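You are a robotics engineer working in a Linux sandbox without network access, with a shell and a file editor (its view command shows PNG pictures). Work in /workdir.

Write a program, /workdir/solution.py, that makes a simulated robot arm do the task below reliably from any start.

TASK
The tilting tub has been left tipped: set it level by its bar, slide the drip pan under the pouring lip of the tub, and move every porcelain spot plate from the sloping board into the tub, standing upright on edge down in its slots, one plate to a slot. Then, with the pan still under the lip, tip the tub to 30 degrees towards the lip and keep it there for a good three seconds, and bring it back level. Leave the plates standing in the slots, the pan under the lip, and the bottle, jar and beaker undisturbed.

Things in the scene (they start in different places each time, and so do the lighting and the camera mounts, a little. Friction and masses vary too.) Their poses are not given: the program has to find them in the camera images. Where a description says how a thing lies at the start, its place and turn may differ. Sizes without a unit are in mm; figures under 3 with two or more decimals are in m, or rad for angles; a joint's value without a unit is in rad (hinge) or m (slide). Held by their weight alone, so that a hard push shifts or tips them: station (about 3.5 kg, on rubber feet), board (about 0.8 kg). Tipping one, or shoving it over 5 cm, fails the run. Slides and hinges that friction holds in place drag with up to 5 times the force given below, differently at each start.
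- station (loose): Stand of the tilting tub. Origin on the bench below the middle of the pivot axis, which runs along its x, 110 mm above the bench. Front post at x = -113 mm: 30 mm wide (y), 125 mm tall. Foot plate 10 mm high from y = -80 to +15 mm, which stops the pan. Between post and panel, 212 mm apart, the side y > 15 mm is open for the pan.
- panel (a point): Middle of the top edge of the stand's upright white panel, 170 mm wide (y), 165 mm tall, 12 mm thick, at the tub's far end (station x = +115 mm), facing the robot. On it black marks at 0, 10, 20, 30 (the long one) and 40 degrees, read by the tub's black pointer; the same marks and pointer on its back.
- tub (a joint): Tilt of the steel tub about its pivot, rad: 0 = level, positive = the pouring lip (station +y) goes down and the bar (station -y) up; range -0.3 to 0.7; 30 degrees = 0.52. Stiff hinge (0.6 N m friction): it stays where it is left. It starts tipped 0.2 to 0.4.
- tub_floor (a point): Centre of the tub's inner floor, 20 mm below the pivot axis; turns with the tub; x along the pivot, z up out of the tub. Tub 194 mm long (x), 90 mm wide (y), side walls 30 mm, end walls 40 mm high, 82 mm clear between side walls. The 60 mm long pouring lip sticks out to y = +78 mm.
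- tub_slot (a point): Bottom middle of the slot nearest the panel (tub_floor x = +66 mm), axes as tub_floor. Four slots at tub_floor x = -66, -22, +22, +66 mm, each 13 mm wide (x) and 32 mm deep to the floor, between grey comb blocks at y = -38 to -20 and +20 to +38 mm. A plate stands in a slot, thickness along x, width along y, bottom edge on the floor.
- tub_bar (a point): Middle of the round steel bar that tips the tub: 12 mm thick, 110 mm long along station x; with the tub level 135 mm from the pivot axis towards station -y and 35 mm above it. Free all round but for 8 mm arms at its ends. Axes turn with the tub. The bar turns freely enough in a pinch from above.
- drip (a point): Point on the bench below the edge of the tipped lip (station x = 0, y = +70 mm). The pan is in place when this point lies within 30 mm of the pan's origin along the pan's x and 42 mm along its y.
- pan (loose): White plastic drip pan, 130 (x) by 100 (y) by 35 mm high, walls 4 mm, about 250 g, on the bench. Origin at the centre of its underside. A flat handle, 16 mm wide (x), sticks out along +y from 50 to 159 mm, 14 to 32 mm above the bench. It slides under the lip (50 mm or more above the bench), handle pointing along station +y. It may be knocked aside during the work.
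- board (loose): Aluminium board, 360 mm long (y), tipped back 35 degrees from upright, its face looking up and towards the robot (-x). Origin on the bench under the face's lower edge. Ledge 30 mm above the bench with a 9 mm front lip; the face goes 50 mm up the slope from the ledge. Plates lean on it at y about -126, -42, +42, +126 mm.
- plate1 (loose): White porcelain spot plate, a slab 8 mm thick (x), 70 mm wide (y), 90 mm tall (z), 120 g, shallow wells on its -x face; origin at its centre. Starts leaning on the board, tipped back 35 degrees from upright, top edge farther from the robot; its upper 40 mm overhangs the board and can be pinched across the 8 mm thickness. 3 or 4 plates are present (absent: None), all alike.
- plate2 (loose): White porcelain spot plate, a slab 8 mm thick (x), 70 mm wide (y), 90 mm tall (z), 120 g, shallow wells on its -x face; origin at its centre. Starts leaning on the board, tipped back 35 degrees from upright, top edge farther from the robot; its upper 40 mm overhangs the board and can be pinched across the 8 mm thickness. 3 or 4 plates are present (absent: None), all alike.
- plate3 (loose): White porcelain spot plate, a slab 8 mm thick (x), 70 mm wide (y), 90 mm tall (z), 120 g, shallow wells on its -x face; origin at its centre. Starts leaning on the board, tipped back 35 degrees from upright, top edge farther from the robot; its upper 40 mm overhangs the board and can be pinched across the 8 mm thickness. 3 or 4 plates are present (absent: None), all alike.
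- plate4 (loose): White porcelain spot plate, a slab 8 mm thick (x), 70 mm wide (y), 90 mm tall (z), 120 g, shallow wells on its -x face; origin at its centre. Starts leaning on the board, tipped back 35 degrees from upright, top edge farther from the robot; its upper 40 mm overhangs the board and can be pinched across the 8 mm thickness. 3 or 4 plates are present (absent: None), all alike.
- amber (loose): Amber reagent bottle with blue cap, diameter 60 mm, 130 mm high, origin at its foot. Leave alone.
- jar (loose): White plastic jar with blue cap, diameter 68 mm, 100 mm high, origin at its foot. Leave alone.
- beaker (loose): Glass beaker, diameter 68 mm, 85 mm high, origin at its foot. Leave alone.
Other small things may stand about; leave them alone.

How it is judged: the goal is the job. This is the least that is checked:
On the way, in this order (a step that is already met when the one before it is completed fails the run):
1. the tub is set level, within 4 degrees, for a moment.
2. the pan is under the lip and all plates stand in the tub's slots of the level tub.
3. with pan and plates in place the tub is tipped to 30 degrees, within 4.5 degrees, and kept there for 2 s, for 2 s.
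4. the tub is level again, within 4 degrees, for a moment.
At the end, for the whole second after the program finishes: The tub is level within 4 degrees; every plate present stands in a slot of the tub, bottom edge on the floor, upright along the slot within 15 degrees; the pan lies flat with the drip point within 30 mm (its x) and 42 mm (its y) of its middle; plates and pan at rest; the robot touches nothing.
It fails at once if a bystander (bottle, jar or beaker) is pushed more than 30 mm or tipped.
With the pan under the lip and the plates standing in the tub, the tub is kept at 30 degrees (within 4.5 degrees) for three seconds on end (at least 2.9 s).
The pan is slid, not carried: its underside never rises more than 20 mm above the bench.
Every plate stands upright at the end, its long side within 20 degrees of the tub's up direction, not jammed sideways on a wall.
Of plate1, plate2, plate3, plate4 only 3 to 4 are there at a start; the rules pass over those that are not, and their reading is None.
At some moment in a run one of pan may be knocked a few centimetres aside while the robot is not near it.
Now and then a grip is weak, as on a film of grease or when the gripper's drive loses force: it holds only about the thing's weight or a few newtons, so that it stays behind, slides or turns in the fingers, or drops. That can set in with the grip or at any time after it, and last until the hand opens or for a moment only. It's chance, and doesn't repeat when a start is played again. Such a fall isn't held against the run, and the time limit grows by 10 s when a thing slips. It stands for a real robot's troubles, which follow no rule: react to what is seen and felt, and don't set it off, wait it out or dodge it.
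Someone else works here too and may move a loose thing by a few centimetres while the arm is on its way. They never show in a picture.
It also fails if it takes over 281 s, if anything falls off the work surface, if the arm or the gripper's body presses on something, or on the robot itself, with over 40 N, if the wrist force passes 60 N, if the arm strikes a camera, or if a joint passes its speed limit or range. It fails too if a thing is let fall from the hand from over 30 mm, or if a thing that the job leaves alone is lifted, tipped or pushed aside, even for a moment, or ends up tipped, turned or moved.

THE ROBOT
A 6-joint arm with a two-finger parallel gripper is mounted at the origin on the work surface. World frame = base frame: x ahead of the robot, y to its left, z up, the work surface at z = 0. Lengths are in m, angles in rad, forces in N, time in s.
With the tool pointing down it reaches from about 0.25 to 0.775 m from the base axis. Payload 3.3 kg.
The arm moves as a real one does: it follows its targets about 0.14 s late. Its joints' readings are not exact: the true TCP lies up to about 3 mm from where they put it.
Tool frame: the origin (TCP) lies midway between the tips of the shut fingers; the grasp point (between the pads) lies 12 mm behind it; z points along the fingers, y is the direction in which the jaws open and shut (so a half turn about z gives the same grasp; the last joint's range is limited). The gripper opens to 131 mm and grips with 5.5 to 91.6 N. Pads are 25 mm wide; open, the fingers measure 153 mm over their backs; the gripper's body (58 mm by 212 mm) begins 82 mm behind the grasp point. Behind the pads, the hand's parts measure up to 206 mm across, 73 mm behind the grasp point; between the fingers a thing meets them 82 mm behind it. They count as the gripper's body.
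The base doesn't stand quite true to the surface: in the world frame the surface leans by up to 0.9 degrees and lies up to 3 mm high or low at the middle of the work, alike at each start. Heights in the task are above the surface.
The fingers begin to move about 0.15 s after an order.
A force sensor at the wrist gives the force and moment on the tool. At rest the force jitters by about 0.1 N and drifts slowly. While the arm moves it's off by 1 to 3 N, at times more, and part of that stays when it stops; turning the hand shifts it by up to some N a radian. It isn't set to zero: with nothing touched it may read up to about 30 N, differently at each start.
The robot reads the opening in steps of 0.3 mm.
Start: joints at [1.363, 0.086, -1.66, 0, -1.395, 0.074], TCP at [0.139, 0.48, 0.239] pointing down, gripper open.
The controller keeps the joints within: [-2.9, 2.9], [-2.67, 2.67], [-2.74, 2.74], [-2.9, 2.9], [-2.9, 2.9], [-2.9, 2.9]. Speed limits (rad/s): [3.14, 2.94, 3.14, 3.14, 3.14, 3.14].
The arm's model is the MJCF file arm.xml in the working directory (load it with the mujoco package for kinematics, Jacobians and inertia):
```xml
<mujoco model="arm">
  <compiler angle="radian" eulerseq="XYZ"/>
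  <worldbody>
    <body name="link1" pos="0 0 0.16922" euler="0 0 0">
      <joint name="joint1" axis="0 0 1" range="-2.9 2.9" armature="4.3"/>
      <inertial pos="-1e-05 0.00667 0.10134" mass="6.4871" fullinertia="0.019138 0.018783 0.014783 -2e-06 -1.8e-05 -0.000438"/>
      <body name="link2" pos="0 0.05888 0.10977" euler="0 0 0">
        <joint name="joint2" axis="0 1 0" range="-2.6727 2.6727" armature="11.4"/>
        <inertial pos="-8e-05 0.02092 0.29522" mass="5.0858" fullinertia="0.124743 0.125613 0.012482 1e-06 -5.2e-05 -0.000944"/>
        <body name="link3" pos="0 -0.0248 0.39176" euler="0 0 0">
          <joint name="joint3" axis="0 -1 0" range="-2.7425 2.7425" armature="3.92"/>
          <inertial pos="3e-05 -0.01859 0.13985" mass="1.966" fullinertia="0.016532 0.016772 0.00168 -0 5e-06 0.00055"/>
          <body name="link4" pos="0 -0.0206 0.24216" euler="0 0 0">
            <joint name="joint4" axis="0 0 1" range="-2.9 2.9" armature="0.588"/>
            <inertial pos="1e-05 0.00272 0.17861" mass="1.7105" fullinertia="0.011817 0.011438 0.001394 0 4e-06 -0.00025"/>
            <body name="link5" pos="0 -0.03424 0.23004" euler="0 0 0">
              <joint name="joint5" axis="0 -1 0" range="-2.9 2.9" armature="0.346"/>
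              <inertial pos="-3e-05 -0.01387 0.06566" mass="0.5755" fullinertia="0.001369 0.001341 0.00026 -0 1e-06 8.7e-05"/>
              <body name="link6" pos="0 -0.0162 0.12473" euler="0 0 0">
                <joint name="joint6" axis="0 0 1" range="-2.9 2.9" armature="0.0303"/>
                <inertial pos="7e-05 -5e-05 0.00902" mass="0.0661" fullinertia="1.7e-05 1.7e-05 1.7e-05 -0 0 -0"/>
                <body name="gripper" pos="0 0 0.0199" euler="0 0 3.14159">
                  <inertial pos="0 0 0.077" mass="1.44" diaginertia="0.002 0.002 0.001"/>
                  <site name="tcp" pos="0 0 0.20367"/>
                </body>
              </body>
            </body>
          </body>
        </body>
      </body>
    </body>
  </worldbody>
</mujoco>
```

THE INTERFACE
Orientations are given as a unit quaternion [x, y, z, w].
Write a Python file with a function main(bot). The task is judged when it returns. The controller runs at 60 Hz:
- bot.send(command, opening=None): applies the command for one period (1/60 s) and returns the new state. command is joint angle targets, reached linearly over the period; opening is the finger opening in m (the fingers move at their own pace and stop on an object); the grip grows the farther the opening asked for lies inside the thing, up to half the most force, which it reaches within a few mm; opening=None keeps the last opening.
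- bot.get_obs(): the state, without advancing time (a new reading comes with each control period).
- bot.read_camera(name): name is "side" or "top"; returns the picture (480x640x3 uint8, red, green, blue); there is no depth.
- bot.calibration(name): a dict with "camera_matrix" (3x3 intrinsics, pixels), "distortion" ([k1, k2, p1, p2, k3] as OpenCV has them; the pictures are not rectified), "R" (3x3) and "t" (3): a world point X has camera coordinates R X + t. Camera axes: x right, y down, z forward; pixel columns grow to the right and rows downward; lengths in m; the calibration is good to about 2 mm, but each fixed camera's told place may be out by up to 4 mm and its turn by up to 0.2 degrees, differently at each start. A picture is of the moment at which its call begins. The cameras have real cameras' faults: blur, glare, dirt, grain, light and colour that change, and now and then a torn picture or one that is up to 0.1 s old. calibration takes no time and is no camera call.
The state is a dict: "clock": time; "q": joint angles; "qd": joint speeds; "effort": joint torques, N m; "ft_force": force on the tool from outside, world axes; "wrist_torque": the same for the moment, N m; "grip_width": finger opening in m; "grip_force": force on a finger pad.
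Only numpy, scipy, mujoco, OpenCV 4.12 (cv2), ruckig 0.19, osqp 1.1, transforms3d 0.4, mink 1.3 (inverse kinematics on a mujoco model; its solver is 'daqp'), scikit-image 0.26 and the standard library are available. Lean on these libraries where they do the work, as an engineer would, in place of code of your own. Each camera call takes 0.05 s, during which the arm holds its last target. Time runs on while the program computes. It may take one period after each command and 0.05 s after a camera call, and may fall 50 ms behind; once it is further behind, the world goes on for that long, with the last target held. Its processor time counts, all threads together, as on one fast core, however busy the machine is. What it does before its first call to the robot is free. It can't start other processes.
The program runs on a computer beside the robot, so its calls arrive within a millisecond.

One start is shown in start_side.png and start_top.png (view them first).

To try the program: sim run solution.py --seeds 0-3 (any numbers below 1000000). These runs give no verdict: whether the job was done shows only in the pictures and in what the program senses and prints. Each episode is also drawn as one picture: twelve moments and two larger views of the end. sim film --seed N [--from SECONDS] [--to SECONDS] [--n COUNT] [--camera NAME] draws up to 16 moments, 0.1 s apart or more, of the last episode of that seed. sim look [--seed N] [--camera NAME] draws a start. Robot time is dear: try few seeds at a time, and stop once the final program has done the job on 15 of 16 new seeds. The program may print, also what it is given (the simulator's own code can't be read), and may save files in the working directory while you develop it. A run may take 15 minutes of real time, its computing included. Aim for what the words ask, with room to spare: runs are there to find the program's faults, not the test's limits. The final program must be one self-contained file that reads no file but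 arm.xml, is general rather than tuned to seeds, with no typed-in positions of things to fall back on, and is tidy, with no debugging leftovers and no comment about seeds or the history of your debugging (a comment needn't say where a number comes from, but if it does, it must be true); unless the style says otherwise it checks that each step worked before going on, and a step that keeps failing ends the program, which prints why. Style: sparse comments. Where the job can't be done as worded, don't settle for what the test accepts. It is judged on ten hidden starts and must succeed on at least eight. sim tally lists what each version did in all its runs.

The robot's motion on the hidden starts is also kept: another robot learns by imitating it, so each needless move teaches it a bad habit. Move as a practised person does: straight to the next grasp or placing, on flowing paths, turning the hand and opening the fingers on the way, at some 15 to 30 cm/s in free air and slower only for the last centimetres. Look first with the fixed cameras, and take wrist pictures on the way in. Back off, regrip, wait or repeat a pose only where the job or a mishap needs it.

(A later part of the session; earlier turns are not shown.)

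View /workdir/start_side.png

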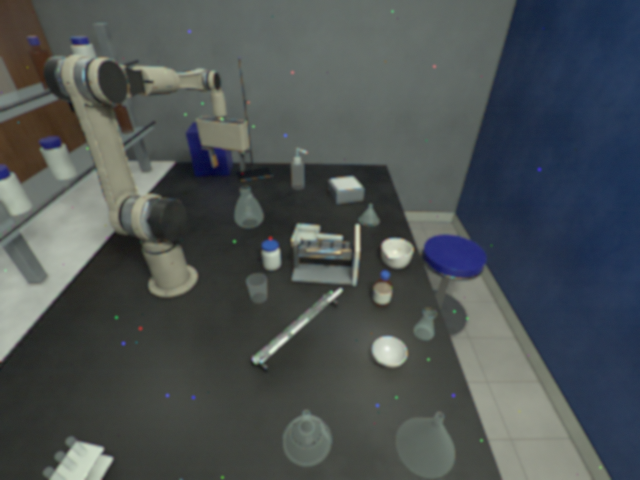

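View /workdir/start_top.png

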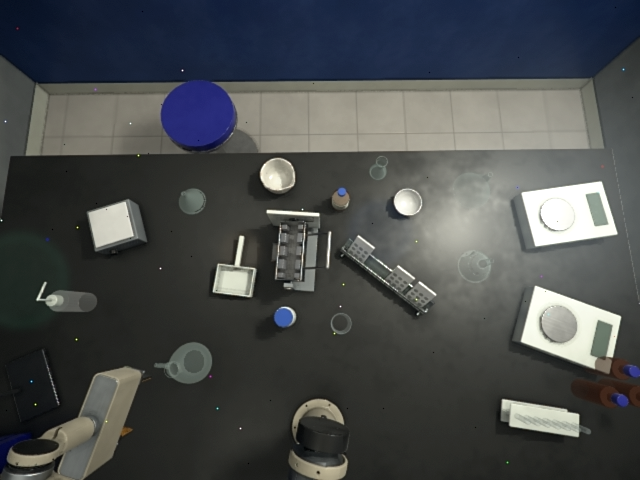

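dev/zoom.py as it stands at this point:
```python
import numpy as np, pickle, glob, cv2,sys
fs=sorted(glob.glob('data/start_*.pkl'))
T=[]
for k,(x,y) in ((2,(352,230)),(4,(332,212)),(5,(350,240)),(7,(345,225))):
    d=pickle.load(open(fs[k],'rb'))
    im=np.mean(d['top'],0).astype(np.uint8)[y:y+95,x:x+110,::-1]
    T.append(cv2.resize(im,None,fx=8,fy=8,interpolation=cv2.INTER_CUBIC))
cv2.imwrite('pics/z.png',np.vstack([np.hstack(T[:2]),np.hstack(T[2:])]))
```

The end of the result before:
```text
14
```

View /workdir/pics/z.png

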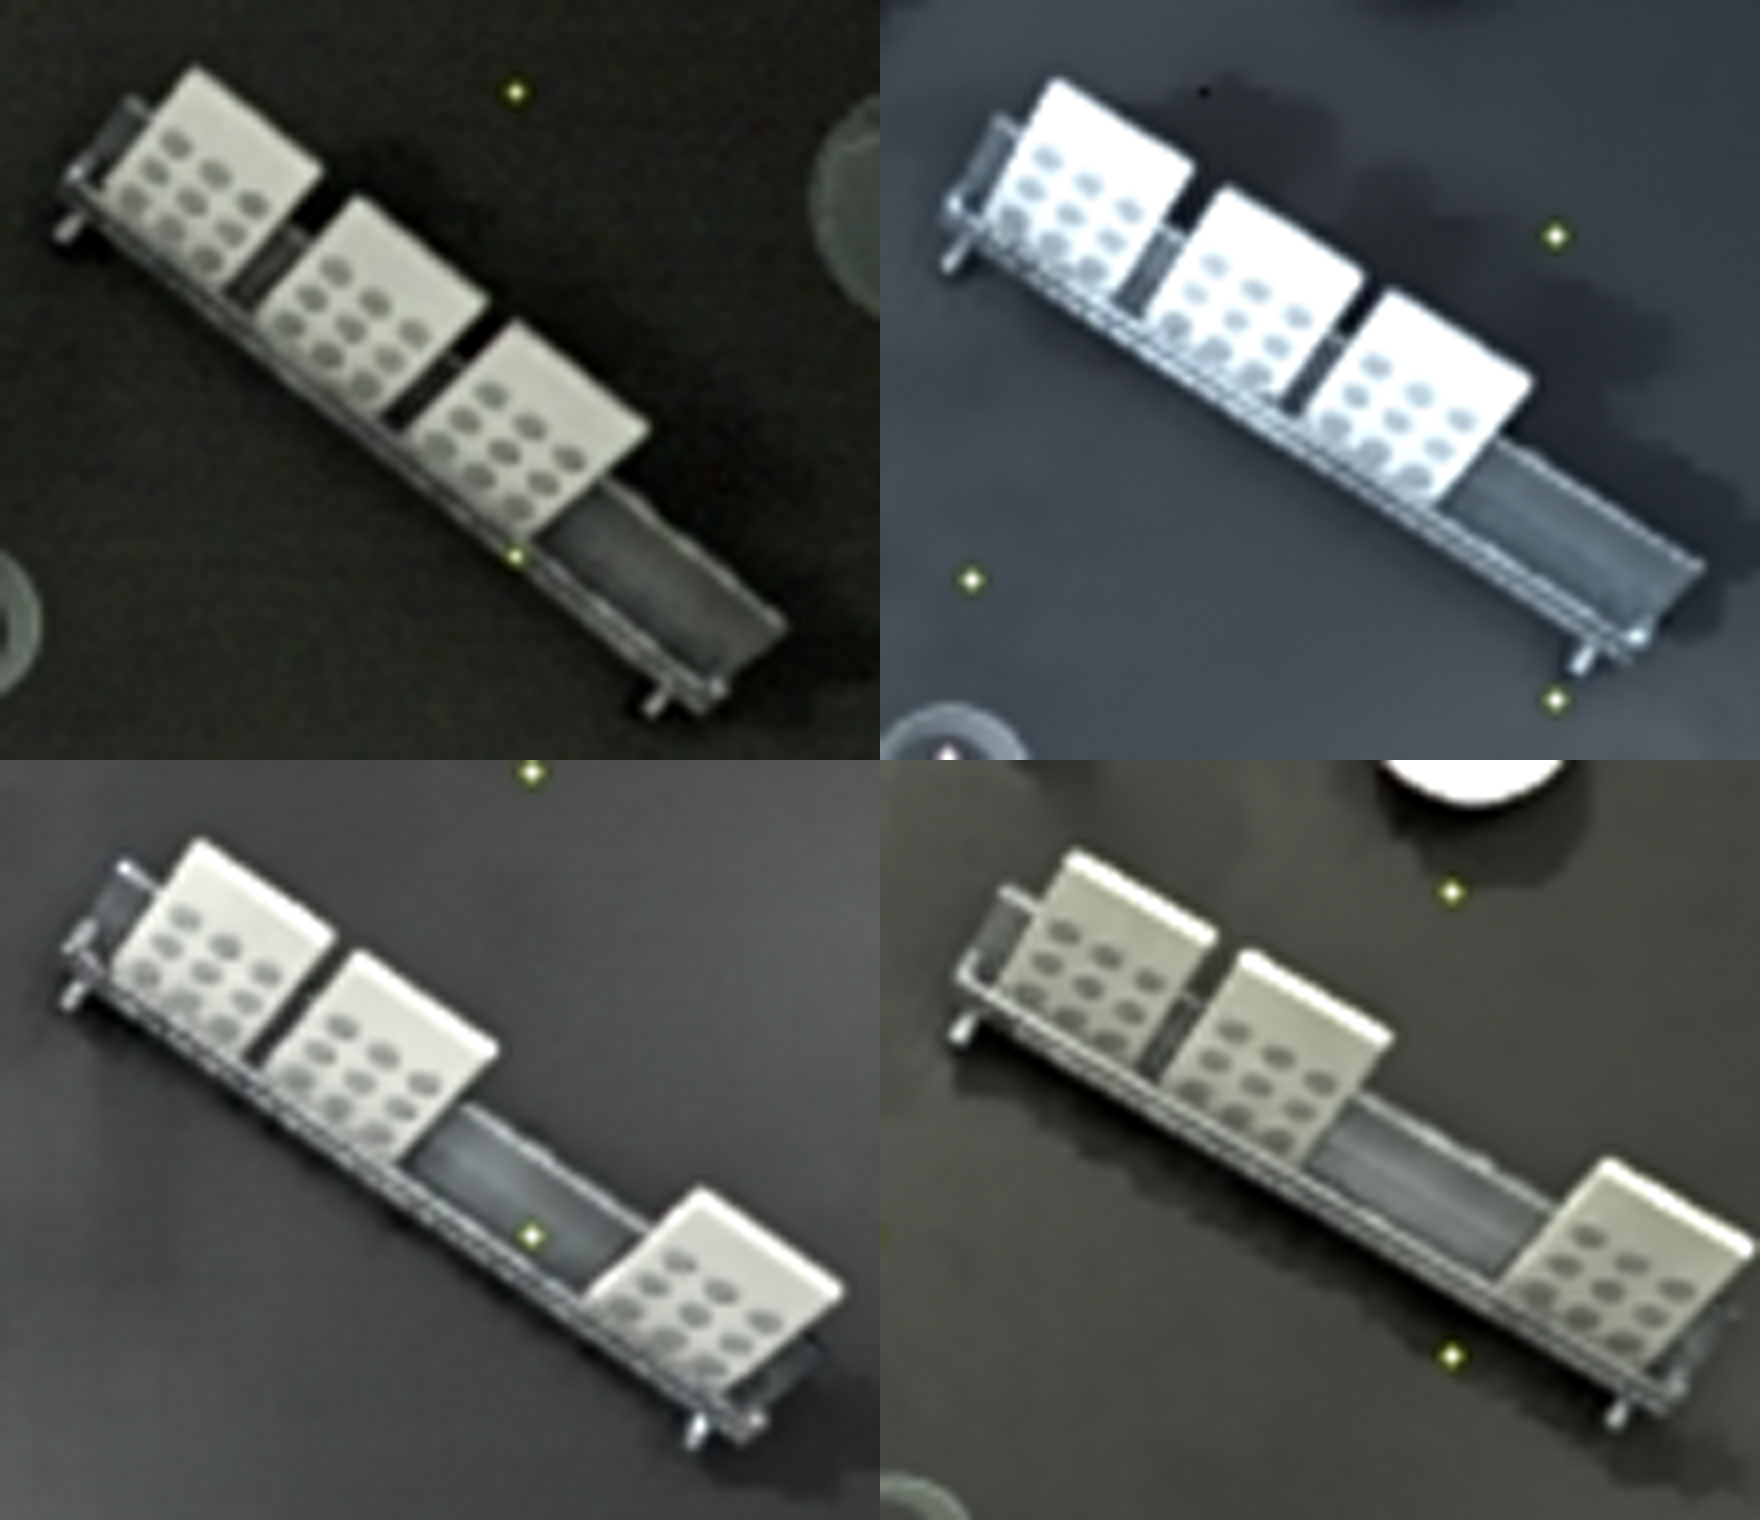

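```bash
cd /workdir; cat > dev/p1.py <<'E'
"""Level the tub, slide the pan under its lip, load the spot plates, pour, and level again.

All poses are in the bench frame: the world frame, tilted onto the work surface.
"""
import itertools

import cv2
import mujoco
import numpy as np
from scipy.spatial.transform import Rotation

cv2.setNumThreads(1)

DT = 1 / 60
MM = 1e-3
X, Y, Z = np.eye(3)


class Failure(Exception):
    pass


def rot(axis, angle):
    return cv2.Rodrigues(np.asarray(axis, float) * angle)[0]


def pose(p=(0, 0, 0), R=np.eye(3)):
    T = np.eye(4)
    T[:3, :3], T[:3, 3] = R, p
    return T


def shift(x=0., y=0., z=0.):
    return pose((x, y, z))


def turn(axis, angle):
    return pose(R=rot(axis, angle))


def planar(v):
    return pose((v[0], v[1], 0), rot(Z, v[2]))


def apply(T, points):
    return np.asarray(points) @ T[:3, :3].T + T[:3, 3]


def wrap(angle):
    return (angle + np.pi) % (2 * np.pi) - np.pi


inv = np.linalg.inv

# The bench in the world frame, from touching it at five places.
BENCH = shift(z=-0.0046) @ turn(X, -0.0150) @ turn(Y, -0.0014)

LEAN = np.radians(35)
SLOPE = shift(z=0.030) @ turn(Y, LEAN)
PIVOT_HEIGHT = 0.110
FLOOR = -0.020
BAR = np.array([0, -0.135, 0.035])
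SLOTS = (0.066, 0.022, -0.022, -0.066)
POUR = np.radians(30)


def tub_pose(station):
    """The tub's pivot frame for station = (x, y, yaw, tilt)."""
    return planar(station) @ shift(z=PIVOT_HEIGHT) @ turn(X, -station[3])


def leaning_plate(board, y):
    return planar(board) @ SLOPE @ shift(-0.004, y, 0.045)


# ---------------------------------------------------------------- shapes

FACES = np.array([[0, 1, 3, 2], [4, 6, 7, 5], [0, 4, 5, 1], [2, 3, 7, 6], [0, 2, 6, 4], [1, 5, 7, 3]])


class Shape:
    """Boxes as (surface, drawing layer, x range, y range, z range[, pose]), in mm."""

    def __init__(self, *boxes):
        self.surface = [b[0] for b in boxes]
        self.layer = np.array([b[1] for b in boxes])
        self.corners = np.array([apply(b[5] if len(b) > 5 else np.eye(4),
                                       np.array(list(itertools.product(*b[2:5]))) * MM) for b in boxes])


def outline(*lines, step=7):
    """Points and tangents along polylines (bright side known, points in mm); bright is on the left."""
    rows = []
    for signed, *points in lines:
        for a, b in itertools.pairwise(np.array(points, float)):
            length = np.linalg.norm(b - a)
            n = max(1, round(length / step))
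            rows += [np.r_[(a + (b - a) * (i + .5) / n) * MM, (b - a) / length, signed] for i in range(n)]
    return np.array(rows)


def placed(T, edges):
    return np.c_[apply(T, edges[:, :3]), edges[:, 3:6] @ T[:3, :3].T, edges[:, 6]]


STAND = Shape(('foot', 0, (-123, 109), (-80, 15), (0, 10)),
              ('panel', 3, (109, 121), (-85, 85), (0, 165)),
              ('post', 8, (-123, -103), (-15, 15), (0, 125)))
TUB = Shape(('floor', 4, (-97, 97), (-45, 45), (-24, -20)),
            ('lip', 4, (-30, 30), (45, 78), (6, 10)),
            ('far', 5, (93, 97), (-45, 45), (-20, 20)),
            ('left', 5, (-93, 93), (41, 45), (-20, 10)),
            *[(f'comb{y[0]}', 6, x, y, (-20, 12)) for y in ((-38, -20), (20, 38))
              for x in ((-88, -72.5), (-59.5, -28.5), (-15.5, 15.5), (28.5, 59.5), (72.5, 88))],
            ('right', 7, (-93, 93), (-45, -41), (-20, 10)),
            ('near', 7, (-97, -93), (-45, 45), (-20, 20)),
            *[(f'arm{x}', 7, (x - 3, x + 3), (-93, 0), (-.5, .5), shift(0, -0.045, 0.005) @ turn(X, -0.32))
              for x in (-55, 55)],
            ('bar', 8, (-58, 58), (-6, 6), (-.5, .5), pose(BAR, rot(X, 0.2))))
PAN = Shape(('base', 0, (-65, 65), (-50, 50), (0, 4)),
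            ('handle', 1, (-8, 8), (50, 159), (14, 32)),
            *[(f'side{x}', 2, (x - 2, x + 2), (-50, 50), (0, 35)) for x in (-63, 63)],
            *[(f'end{y}', 2, (-65, 65), (y - 2, y + 2), (0, 35)) for y in (-48, 48)])
BOARD = Shape(('face', 0, (0, 6), (-180, 180), (-5, 50), SLOPE),
              ('ledge', 1, (-14, 0), (-180, 180), (-5, 0), SLOPE),
              ('rail', 11, (-15, -11), (-180, 180), (0, 9), SLOPE))
PLATE = Shape(('plate', 9, (-4, 4), (-35, 35), (-45, 45)),
              *[('well', 10, (-4.1, -4), (y - 5.5, y + 5.5), (z - 5.5, z + 5.5))
                for y in (-21, 0, 21) for z in (-31, -13, 5)])
BLANK = Shape(('standing', 9, (-4, 4), (-35, 35), (-45, 45)))

STAND_EDGES = outline((1, (109, -85, 165), (121, -85, 165), (121, 85, 165), (109, 85, 165)),
                      (1, (121, -85, 165), (121, 85, 165)),
                      (0, (-123, -80, 10), (109, -80, 10)), (0, (-123, -15, 125), (-123, 15, 125)))
TUB_EDGES = outline((0, (97, 45, 10), (-97, 45, 10)), (0, (-97, 45, 20), (-97, -45, 20)),
                    (0, (-97, -45, 10), (97, -45, 10)),
                    (1, (30, 78, 10), (-30, 78, 10)),
                    (1, (-55, -141, 35), (55, -141, 35)), (1, (55, -129, 35), (-55, -129, 35)))
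PAN_EDGES = outline((1, (-8, 50, 35), (-65, 50, 35), (-65, -50, 35), (65, -50, 35), (65, 50, 35), (8, 50, 35)),
                    (1, (8, 54, 32), (8, 159, 32), (-8, 159, 32), (-8, 54, 32)), step=6)
PLATE_EDGES = outline((1, (-4, -35, -35), (-4, -35, 45), (4, -35, 45), (4, 35, 45), (-4, 35, 45), (-4, 35, -35)),
                      step=6)
BOARD_EDGES = placed(SLOPE, outline((0, (-15, -180, 0), (-15, 180, 0)), (0, (0, -180, 0), (0, -180, 50)),
                                    (0, (0, 180, 0), (0, 180, 50)), step=10))
FLAT_EDGES = outline((1, (-45, -35, 8), (45, -35, 8), (45, 35, 8), (-45, 35, 8), (-45, -35, 8)), step=5)


# ---------------------------------------------------------------- vision

class Camera:
    def __init__(self, calibration):
        self.K = np.array(calibration['camera_matrix'])
        self.distortion = np.array(calibration['distortion'], float)
        self.T = pose(calibration['t'], calibration['R']) @ BENCH
        self.centre = inv(self.T)[:3, 3]

    def project(self, points):
        c = apply(self.T, points)
        return c[..., :2] / c[..., 2:] * self.K.diagonal()[:2] + self.K[:2, 2]

    def unproject(self, pixel, z):
        ray = self.T[:3, :3].T @ inv(self.K) @ np.r_[pixel, 1]
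        return self.centre + ray * (z - self.centre[2]) / ray[2]


class View:
    """One picture from above, with the pixels that the arm hides masked out."""
    FINE = 5
    DIRECTIONS = 16

    def __init__(self, camera, picture, hidden):
        self.camera = camera
        if camera.distortion.any():
            picture = cv2.undistort(picture, camera.K, camera.distortion)
        self.picture = picture
        self.grey = cv2.cvtColor(picture, cv2.COLOR_RGB2GRAY).astype(np.float32)
        self.clear = np.ones(self.grey.shape, np.uint8)
        for points in hidden:
            cv2.fillConvexPoly(self.clear, cv2.convexHull(camera.project(points).round().astype(np.int32)), 0)

    def visible(self, points):
        u, v = np.clip(self.camera.project(points).round().astype(int), 0, (639, 479)).T
        return self.clear[v, u] > 0

    def edge_maps(self, lo, hi):
        """Edge evidence by direction in a window: signed channels, then unsigned ones."""
        size, centre = tuple(int(s) for s in hi - lo), tuple((lo + hi - 1) / 2)
        grey = cv2.GaussianBlur(np.sqrt(cv2.getRectSubPix(self.grey, size, centre) + 10), (0, 0), 0.8)
        clear = cv2.getRectSubPix(self.clear, size, centre)
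        gx, gy = (cv2.Sobel(grey, cv2.CV_32F, *d, scale=1 / 8) for d in ((1, 0), (0, 1)))
        norm = np.hypot(gx, gy) + 1e-6
        angles = np.arange(self.DIRECTIONS // 2, dtype=np.float32) * 2 * np.pi / self.DIRECTIONS
        c = np.cos(angles)[:, None, None] * (gx / norm) + np.sin(angles)[:, None, None] * (gy / norm)
        c2 = c * c
        strength = norm / (norm + 0.35) * clear
        signed = c2 * c * strength
        return np.concatenate([signed, -signed, (c2 * c2 - 0.375) * strength])

    def lookups(self, edges):
        uv = self.camera.project(edges[:, :3])
        t = self.camera.project(edges[:, :3] + MM * edges[:, 3:6]) - uv
        k = np.round(np.arctan2(-t[:, 0], t[:, 1]) / (2 * np.pi) * self.DIRECTIONS).astype(int)
        channel = np.where(edges[:, 6] > 0, k % self.DIRECTIONS, self.DIRECTIONS + k % (self.DIRECTIONS // 2))
        return uv.round().astype(int), channel

    def search(self, edges_at, guesses, reach, stride=1):
        """Slide each guess by up to reach over the picture. Returns (score, pose), best first."""
        edges = [edges_at(g) for g in guesses]
        found = [self.lookups(e) for e in edges]
        n = int(reach * 300 / stride) * stride
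        every = np.concatenate([uv for uv, _ in found])
        lo, hi = every.min(0) - n - 1, every.max(0) + n + 2
        maps = self.edge_maps(lo, hi)
        if stride > 1:
            maps = np.array([cv2.dilate(m, np.ones((3, 3))) for m in maps])
        _, h, w = maps.shape
        steps = np.array(list(itertools.product(range(-n, n + 1, stride), repeat=2)))
        results = []
        for guess, e, (uv, channel) in zip(guesses, edges, found):
            at = channel * h * w + (uv - lo) @ (1, w)
            score = maps.take(at[:, None] + steps @ (1, w)).mean(0)
            best, middle = score.argmax(), e[:, :3].mean(0)
            moved = self.camera.unproject(self.camera.project(middle) + steps[best], middle[2]) - middle
            results.append((score[best], np.r_[guess[:2] + moved[:2], guess[2:]]))
        return sorted(results, key=lambda r: -r[0])

    def evidence(self, outlines):
        """For each outline, its mean edge evidence where it is visible, and the visible share."""
        found = [self.lookups(e) for e in outlines]
        every = np.concatenate([uv for uv, _ in found])
        lo = every.min(0) - 4
        maps = self.edge_maps(lo, every.max(0) + 5)
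        seen = np.array([self.visible(e[:, :3]).mean() for e in outlines])
        total = np.array([maps[c, uv[:, 1] - lo[1], uv[:, 0] - lo[0]].mean() for uv, c in found])
        return total / np.maximum(seen, 0.25), seen

    def draw(self, things, lo, size, labels):
        """An oversampled picture of face labels, painted from far to near."""
        corners = np.concatenate([apply(T, s.corners) for s, T in things])
        surface = [name for s, _ in things for name in s.surface]
        layer = np.concatenate([s.layer for s, _ in things])
        middle = corners.mean(1)
        faces = corners[:, FACES]
        centres = faces.mean(2)
        facing = ((centres - middle[:, None]) * (self.camera.centre - centres)).sum(2) > 0
        uv = (((self.camera.project(faces) - lo + .5) * self.FINE - .5) * 16).round().astype(np.int32)
        canvas = np.zeros(size[::-1] * self.FINE, np.uint8)
        for i in np.lexsort((-np.linalg.norm(middle - self.camera.centre, axis=1), layer)):
            for f in np.flatnonzero(facing[i]):
                cv2.fillConvexPoly(canvas, uv[i, f], labels.setdefault((surface[i], f), len(labels) + 1), 8, 4)
        return canvas

    def fit(self, things_at, start, steps, others=(), rounds=4):
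        """Refine a pose by matching a drawing, each face in a grey of its own, to the picture.

        Returns the pose, the share of the contrast that it explains, and its standard errors.
        """
        def contrast(image):
            return image - cv2.GaussianBlur(image, (9, 9), 2.0)

        def soften(image):
            return contrast(cv2.GaussianBlur(image, (5, 5), 0.75))

        def canvas(v):
            return self.draw([*things_at(v), *others], lo, size, labels)

        def shaded(drawn):
            return soften(cv2.resize(greys.take(drawn), tuple(size), interpolation=cv2.INTER_AREA))[used]

        v, labels = np.array(start, float), {}
        uv = self.camera.project(np.concatenate([apply(T, s.corners) for s, T in things_at(v)])).reshape(-1, 2)
        lo = np.clip(uv.min(0) - 7, 0, (620, 460)).astype(int)
        size = np.clip(uv.max(0) + 8, lo + 16, (640, 480)).astype(int) - lo
        window = np.s_[lo[1]:lo[1] + size[1], lo[0]:lo[0] + size[0]]
        own = cv2.resize(self.draw(things_at(v), lo, size, {}), tuple(size), interpolation=cv2.INTER_NEAREST)
        used = (cv2.dilate(own, np.ones((9, 9))) > 0) & (cv2.erode(self.clear[window], np.ones((5, 5))) > 0)
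        if used.sum() < 150:
            return v, 0., np.full(len(v), np.inf)
        target = contrast(cv2.GaussianBlur(self.grey[window], (5, 5), 0.5))[used]
        rows, columns = (np.arange(s * self.FINE, dtype=np.int32) // self.FINE for s in size[::-1])
        pixel, area = rows[:, None] * size[0] + columns, size.prod()
        weight = np.ones_like(target)
        for i in range(rounds):
            drawn = canvas(v)
            inside = drawn > 0
            cover = np.bincount(drawn[inside].astype(np.int32) * area + pixel[inside],
                                minlength=(len(labels) + 1) * area)[area:]
            cover = cover.astype(np.float32).reshape(-1, size[1], size[0]) / self.FINE ** 2
            A = np.array([soften(c)[used] for c in cover])
            for _ in range(2):
                shade = np.linalg.solve((A * weight) @ A.T + 0.02 * np.eye(len(A)), A @ (weight * target))
                error = target - shade.astype(np.float32) @ A
                scale = 3 * np.median(np.abs(error)) + 0.3 * target.std()
                weight = 1 / (1 + (error / scale) ** 2)
            greys = np.zeros(256, np.float32)
            greys[1:len(A) + 1] = shade
            if i % 3 == 0:
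                J = np.array([(shaded(canvas(v + d)) - shaded(canvas(v - d))) / 2 for d in np.diag(steps)])
            B = np.vstack([J, A])
            covariance = inv((B * weight) @ B.T + np.diag(np.r_[np.full(len(J), 20.), np.full(len(A), 0.02)]))
            move = (covariance @ (B @ (weight * error)))[:len(v)]
            v += np.clip(1.15 * move, -3, 3) * steps
            if np.abs(move).max() < 0.06:
                break
        spread = np.sqrt(covariance.diagonal()[:len(v)] * np.mean(weight * error ** 2)) * steps
        return v, 1 - error.var() / target.var(), spread


def station_things(v):
    return [(STAND, planar(v)), (TUB, tub_pose(v))]


def station_edges(v):
    return np.vstack([placed(planar(v), STAND_EDGES), placed(tub_pose(v), TUB_EDGES)])


def pan_things(v):
    return [(PAN, planar(v))]


def pan_edges(v):
    return placed(planar(v), PAN_EDGES)


def board_things(v):
    """v = (x, y, yaw) of the board, then each plate's place along it."""
    return [(BOARD, planar(v))] + [(PLATE, leaning_plate(v, y)) for y in v[3:]]


def board_edges(v):
    return np.vstack([placed(planar(v), BOARD_EDGES)] + [placed(leaning_plate(v, y), PLATE_EDGES) for y in v[3:]])


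def around(v, yaws):
    return [np.r_[v[:2], v[2] + a, v[3:]] for a in yaws]


def find(view, edges_at, guesses, reach):
    """A coarse search of a wide area, then a fine one round the best few places."""
    rough = view.search(lambda v: edges_at(v)[::2], guesses, reach, stride=3)[:6]
    return max((view.search(edges_at, around(v, np.linspace(-.09, .09, 7)), 0.02)[0] for _, v in rough),
               key=lambda r: r[0])


def workspace():
    return [(x, y) for x in (0.3, 0.5, 0.7) for y in np.arange(-0.6, 0.61, 0.2) if np.hypot(x, y) < 0.8]


def plates_along(view, board):
    """The places along the board at which plates lean."""
    ys = np.arange(-0.16, 0.161, 0.002)
    score, _ = view.evidence([placed(leaning_plate(board, y), PLATE_EDGES) for y in ys])
    places = []
    while score.max() > 0.4 and len(places) < 4:
        places.append(ys[score.argmax()])
        score[np.abs(ys - places[-1]) < 0.068] = 0
    return sorted(places, reverse=True)
E
cat > dev/vt.py <<'E'
import sys,pickle,glob,time
sys.path.insert(0,'dev')
from p1 import *
np.set_printoptions(precision=4,suppress=True,linewidth=220)
def overlay(view,things,box=(180,170,480,350),k=3):
    im=cv2.resize(view.picture[box[1]:box[3],box[0]:box[2],::-1],None,fx=k,fy=k,interpolation=cv2.INTER_CUBIC)
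    view.FINE=k;c=view.draw(things,np.array(box[:2]),np.array(box[2:])-box[:2],{});del view.FINE
    e=(c!=np.roll(c,1,0))|(c!=np.roll(c,1,1));im[e]=im[e]*.5+np.array([0,0,127]);return im
if __name__=='__main__':
  T=[];RES=[]
  for f in sorted(glob.glob('data/start_*.pkl')):
    d=pickle.load(open(f,'rb'));cam=Camera(d['cal_top']);V=View(cam,np.median(d['top'][:3],0).astype(np.uint8),[])
    t0=time.process_time()
    s1,st=find(V,station_edges,[np.array([x,y,np.arctan2(y,x)+a,.3]) for x,y in workspace() for a in np.arange(-.6,.61,.1)],.11)
    s1,st=V.search(station_edges,[np.r_[g[:3],t] for g in around(st,(-.02,0,.02)) for t in (.2,.25,.3,.35,.4)],.01)[0]
    t1=time.process_time();st0=st
    st,q1,e1=V.fit(station_things,st,[.0015,.0015,.012,.025],rounds=7)
    t2=time.process_time()
    s2,pan=find(V,pan_edges,[np.r_[apply(planar(st),(x,y,0))[:2],a] for x in (-.1,.1) for y in (.15,.35) for a in np.arange(0,6.28,.12)],.11)
    pan,q2,e2=V.fit(pan_things,pan,[.0015,.0015,.015],station_things(st),rounds=7)
    t3=time.process_time()
    s3,b=find(V,board_edges,[np.array([x,y,np.arctan2(y,x)+a,.126,.042,-.042,-.126]) for x,y in workspace() for a in np.arange(-.6,.61,.08)],.11)
    b=np.r_[b[:3],plates_along(V,b)]
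    t4=time.process_time()
    b,q3,e3=V.fit(board_things,b,[.0015,.0015,.008]+[.0015]*(len(b)-3),rounds=7)
    t5=time.process_time()
    print(len(T),'st',st,f'{s1:.2f} {q1:.2f}','pan',np.r_[apply(inv(planar(st)),np.r_[pan[:2],0])[:2],wrap(pan[2]-st[2])].round(3),f'{s2:.2f} {q2:.2f}','b',b.round(3),f'{s3:.2f} {q3:.2f}',np.diff([t0,t1,t2,t3,t4,t5]).round(2))
    T.append(overlay(V,station_things(st)+pan_things(pan)+board_things(b)));RES.append((f,st,pan,b))
  pickle.dump(RES,open('data/res.pkl','wb'))
  for g in range(0,24,6):cv2.imwrite(f'pics/o{g//6}.png',np.vstack([np.hstack(T[g+i:g+i+2]) for i in (0,2,4)]))
E
export OMP_NUM_THREADS=1 OPENBLAS_NUM_THREADS=1; python dev/vt.py
```

View /workdir/pics/o1.png

```text
0 st [ 0.5765  0.143  -0.1485  0.3685] 0.46 0.64 pan [-0.181  0.157 -1.578] 0.74 0.83 b [ 0.446 -0.243 -0.719  0.127  0.04  -0.041 -0.125] 0.69 0.79 [0.16 0.03 0.08 0.22 0.1 ]
1 st [0.5155 0.1941 0.1334 0.2688] 0.50 0.70 pan [-0.107  0.182 -1.713] 0.81 0.93 b [ 0.511 -0.22  -0.608  0.125  0.039 -0.044 -0.124] 0.68 0.79 [0.16 0.06 0.12 0.22 0.09]
2 st [ 0.5716  0.1401 -0.1282  0.3212] 0.55 0.67 pan [-0.076  0.146 -1.439] 0.79 0.81 b [ 0.453 -0.295 -0.808  0.13   0.041 -0.043] 0.55 0.84 [0.14 0.03 0.11 0.26 0.08]
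3 st [ 0.5805  0.1035 -0.1289  0.3252] 0.50 0.73 pan [-0.173  0.238 -1.402] 0.79 0.89 b [ 0.457 -0.222 -0.446  0.127  0.039 -0.122] 0.50 0.78 [0.17 0.07 0.13 0.25 0.08]
4 st [ 0.583   0.1041 -0.0712  0.2284] 0.52 0.64 pan [-0.129  0.285 -1.34 ] 0.75 0.80 b [ 0.519 -0.237 -0.695  0.129  0.044 -0.039] 0.54 0.83 [0.16 0.08 0.11 0.23 0.1 ]
5 st [0.5543 0.0902 0.024  0.2324] 0.54 0.70 pan [-0.093  0.267 -1.644] 0.77 0.85 b [ 0.436 -0.281 -0.602  0.125  0.044 -0.127] 0.55 0.77 [0.15 0.08 0.11 0.25 0.03]
6 st [ 0.5439  0.1039 -0.0364  0.4031] 0.49 0.73 pan [-0.033  0.273 -1.567] 0.81 0.92 b [ 0.45  -0.189 -0.599  0.123 -0.04  -0.13 ] 0.50 0.76 [0.16 0.07 0.11 0.26 0.06]
7 st [ 0.5896  0.1552 -0.0803  0.2683] 0.50 0.73 pan [-0.123  0.157 -1.627] 0.79 0.90 b [ 0.532 -0.28  -0.436  0.127  0.043 -0.128] 0.52 0.77 [0.16 0.07 0.11 0.22 0.06]
8 st [0.5649 0.1353 0.0788 0.3507] 0.52 0.72 pan [-0.017  0.199 -1.461] 0.68 0.86 b [ 0.442 -0.258 -0.755  0.129  0.041 -0.039 -0.127] 0.65 0.70 [0.13 0.02 0.09 0.2  0.09]
9 st [0.5536 0.1016 0.0845 0.3748] 0.55 0.76 pan [-0.063  0.258 -1.854] 0.75 0.91 b [ 0.483 -0.296 -0.722  0.126  0.044 -0.039 -0.128] 0.70 0.77 [0.15 0.03 0.13 0.2  0.06]
10 st [ 0.5511  0.1847 -0.0972  0.2643] 0.54 0.82 pan [-0.113  0.175 -1.033] 0.82 0.90 b [ 0.514 -0.278 -0.479  0.128  0.039 -0.043 -0.13 ] 0.62 0.63 [0.14 0.03 0.13 0.22 0.09]
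11 st [ 0.5932  0.1318 -0.1057  0.3071] 0.50 0.70 pan [-0.145  0.228 -1.429] 0.82 0.87 b [ 0.45  -0.256 -0.597  0.124  0.039 -0.04  -0.123] 0.65 0.74 [0.14 0.06 0.11 0.21 0.09]
12 st [ 0.5048  0.0618 -0.1383  0.2281] 0.43 0.61 pan [-0.127  0.303 -1.284] 0.66 0.89 b [ 0.469 -0.283 -0.647  0.127 -0.045 -0.128] 0.41 0.64 [0.14 0.06 0.14 0.22 0.08]
13 st [ 0.5891  0.1334 -0.0751  0.2227] 0.53 0.69 pan [-0.097  0.204 -1.571] 0.65 0.80 b [ 0.449 -0.18  -0.389  0.13   0.045 -0.039 -0.127] 0.69 0.83 [0.14 0.08 0.1  0.23 0.08]
14 st [0.5452 0.1619 0.1091 0.3225] 0.55 0.81 pan [-0.099  0.145 -1.617] 0.80 0.89 b [ 0.512 -0.202 -0.612  0.045 -0.044 -0.125] 0.40 0.75 [0.14 0.05 0.12 0.21 0.06]
15 st [ 0.5637  0.1677 -0.1368  0.305 ] 0.49 0.81 pan [-0.115  0.116 -1.423] 0.80 0.91 b [ 0.516 -0.231 -0.628  0.042 -0.045 -0.123] 0.38 0.67 [0.14 0.06 0.09 0.22 0.06]
16 st [ 0.5521  0.0905 -0.0463  0.3121] 0.52 0.78 pan [-0.095  0.272 -1.631] 0.77 0.91 b [ 0.402 -0.261 -0.857  0.13   0.045 -0.034 -0.124] 0.60 0.66 [0.14 0.05 0.11 0.21 0.09]
17 st [ 0.5365  0.0738 -0.0402  0.2577] 0.53 0.65 pan [-0.09   0.237 -1.63 ] 0.77 0.83 b [ 0.466 -0.294 -0.697  0.126 -0.039 -0.128] 0.52 0.77 [0.13 0.03 0.08 0.18 0.04]
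18 st [ 0.5292  0.0949 -0.1296  0.2533] 0.54 0.80 pan [-0.067  0.225 -1.387] 0.81 0.92 b [ 0.445 -0.272 -0.856  0.126  0.042 -0.041] 0.49 0.66 [0.13 0.08 0.11 0.2  0.08]
19 st [0.566  0.0627 0.0083 0.2743] 0.54 0.71 pan [-0.19   0.255 -1.788] 0.78 0.90 b [ 0.417 -0.26  -0.625  0.126  0.04  -0.046] 0.54 0.72 [0.13 0.08 0.12 0.22 0.07]
20 st [ 0.5649  0.092  -0.1234  0.3226] 0.47 0.62 pan [-0.098  0.183 -1.345] 0.78 0.88 b [ 0.481 -0.189 -0.539  0.126  0.046 -0.04  -0.129] 0.66 0.72 [0.15 0.03 0.08 0.19 0.03]
21 st [ 0.5908  0.1523 -0.1226  0.391 ] 0.50 0.72 pan [-0.174  0.153 -1.598] 0.69 0.84 b [ 0.466 -0.205 -0.575  0.128 -0.039 -0.128] 0.46 0.66 [0.13 0.06 0.13 0.2  0.07]
22 st [0.5736 0.098  0.0436 0.2923] 0.52 0.72 pan [-0.031  0.229 -1.545] 0.83 0.90 b [ 0.553 -0.234 -0.651  0.123  0.041 -0.044] 0.54 0.80 [0.13 0.06 0.09 0.22 0.07]
23 st [ 0.5428  0.1379 -0.1198  0.3317] 0.53 0.80 pan [-0.077  0.164 -1.235] 0.77 0.89 b [ 0.461 -0.269 -0.522  0.126  0.043 -0.044 -0.127] 0.55 0.75 [0.15 0.04 0.14 0.25 0.1 ]
```

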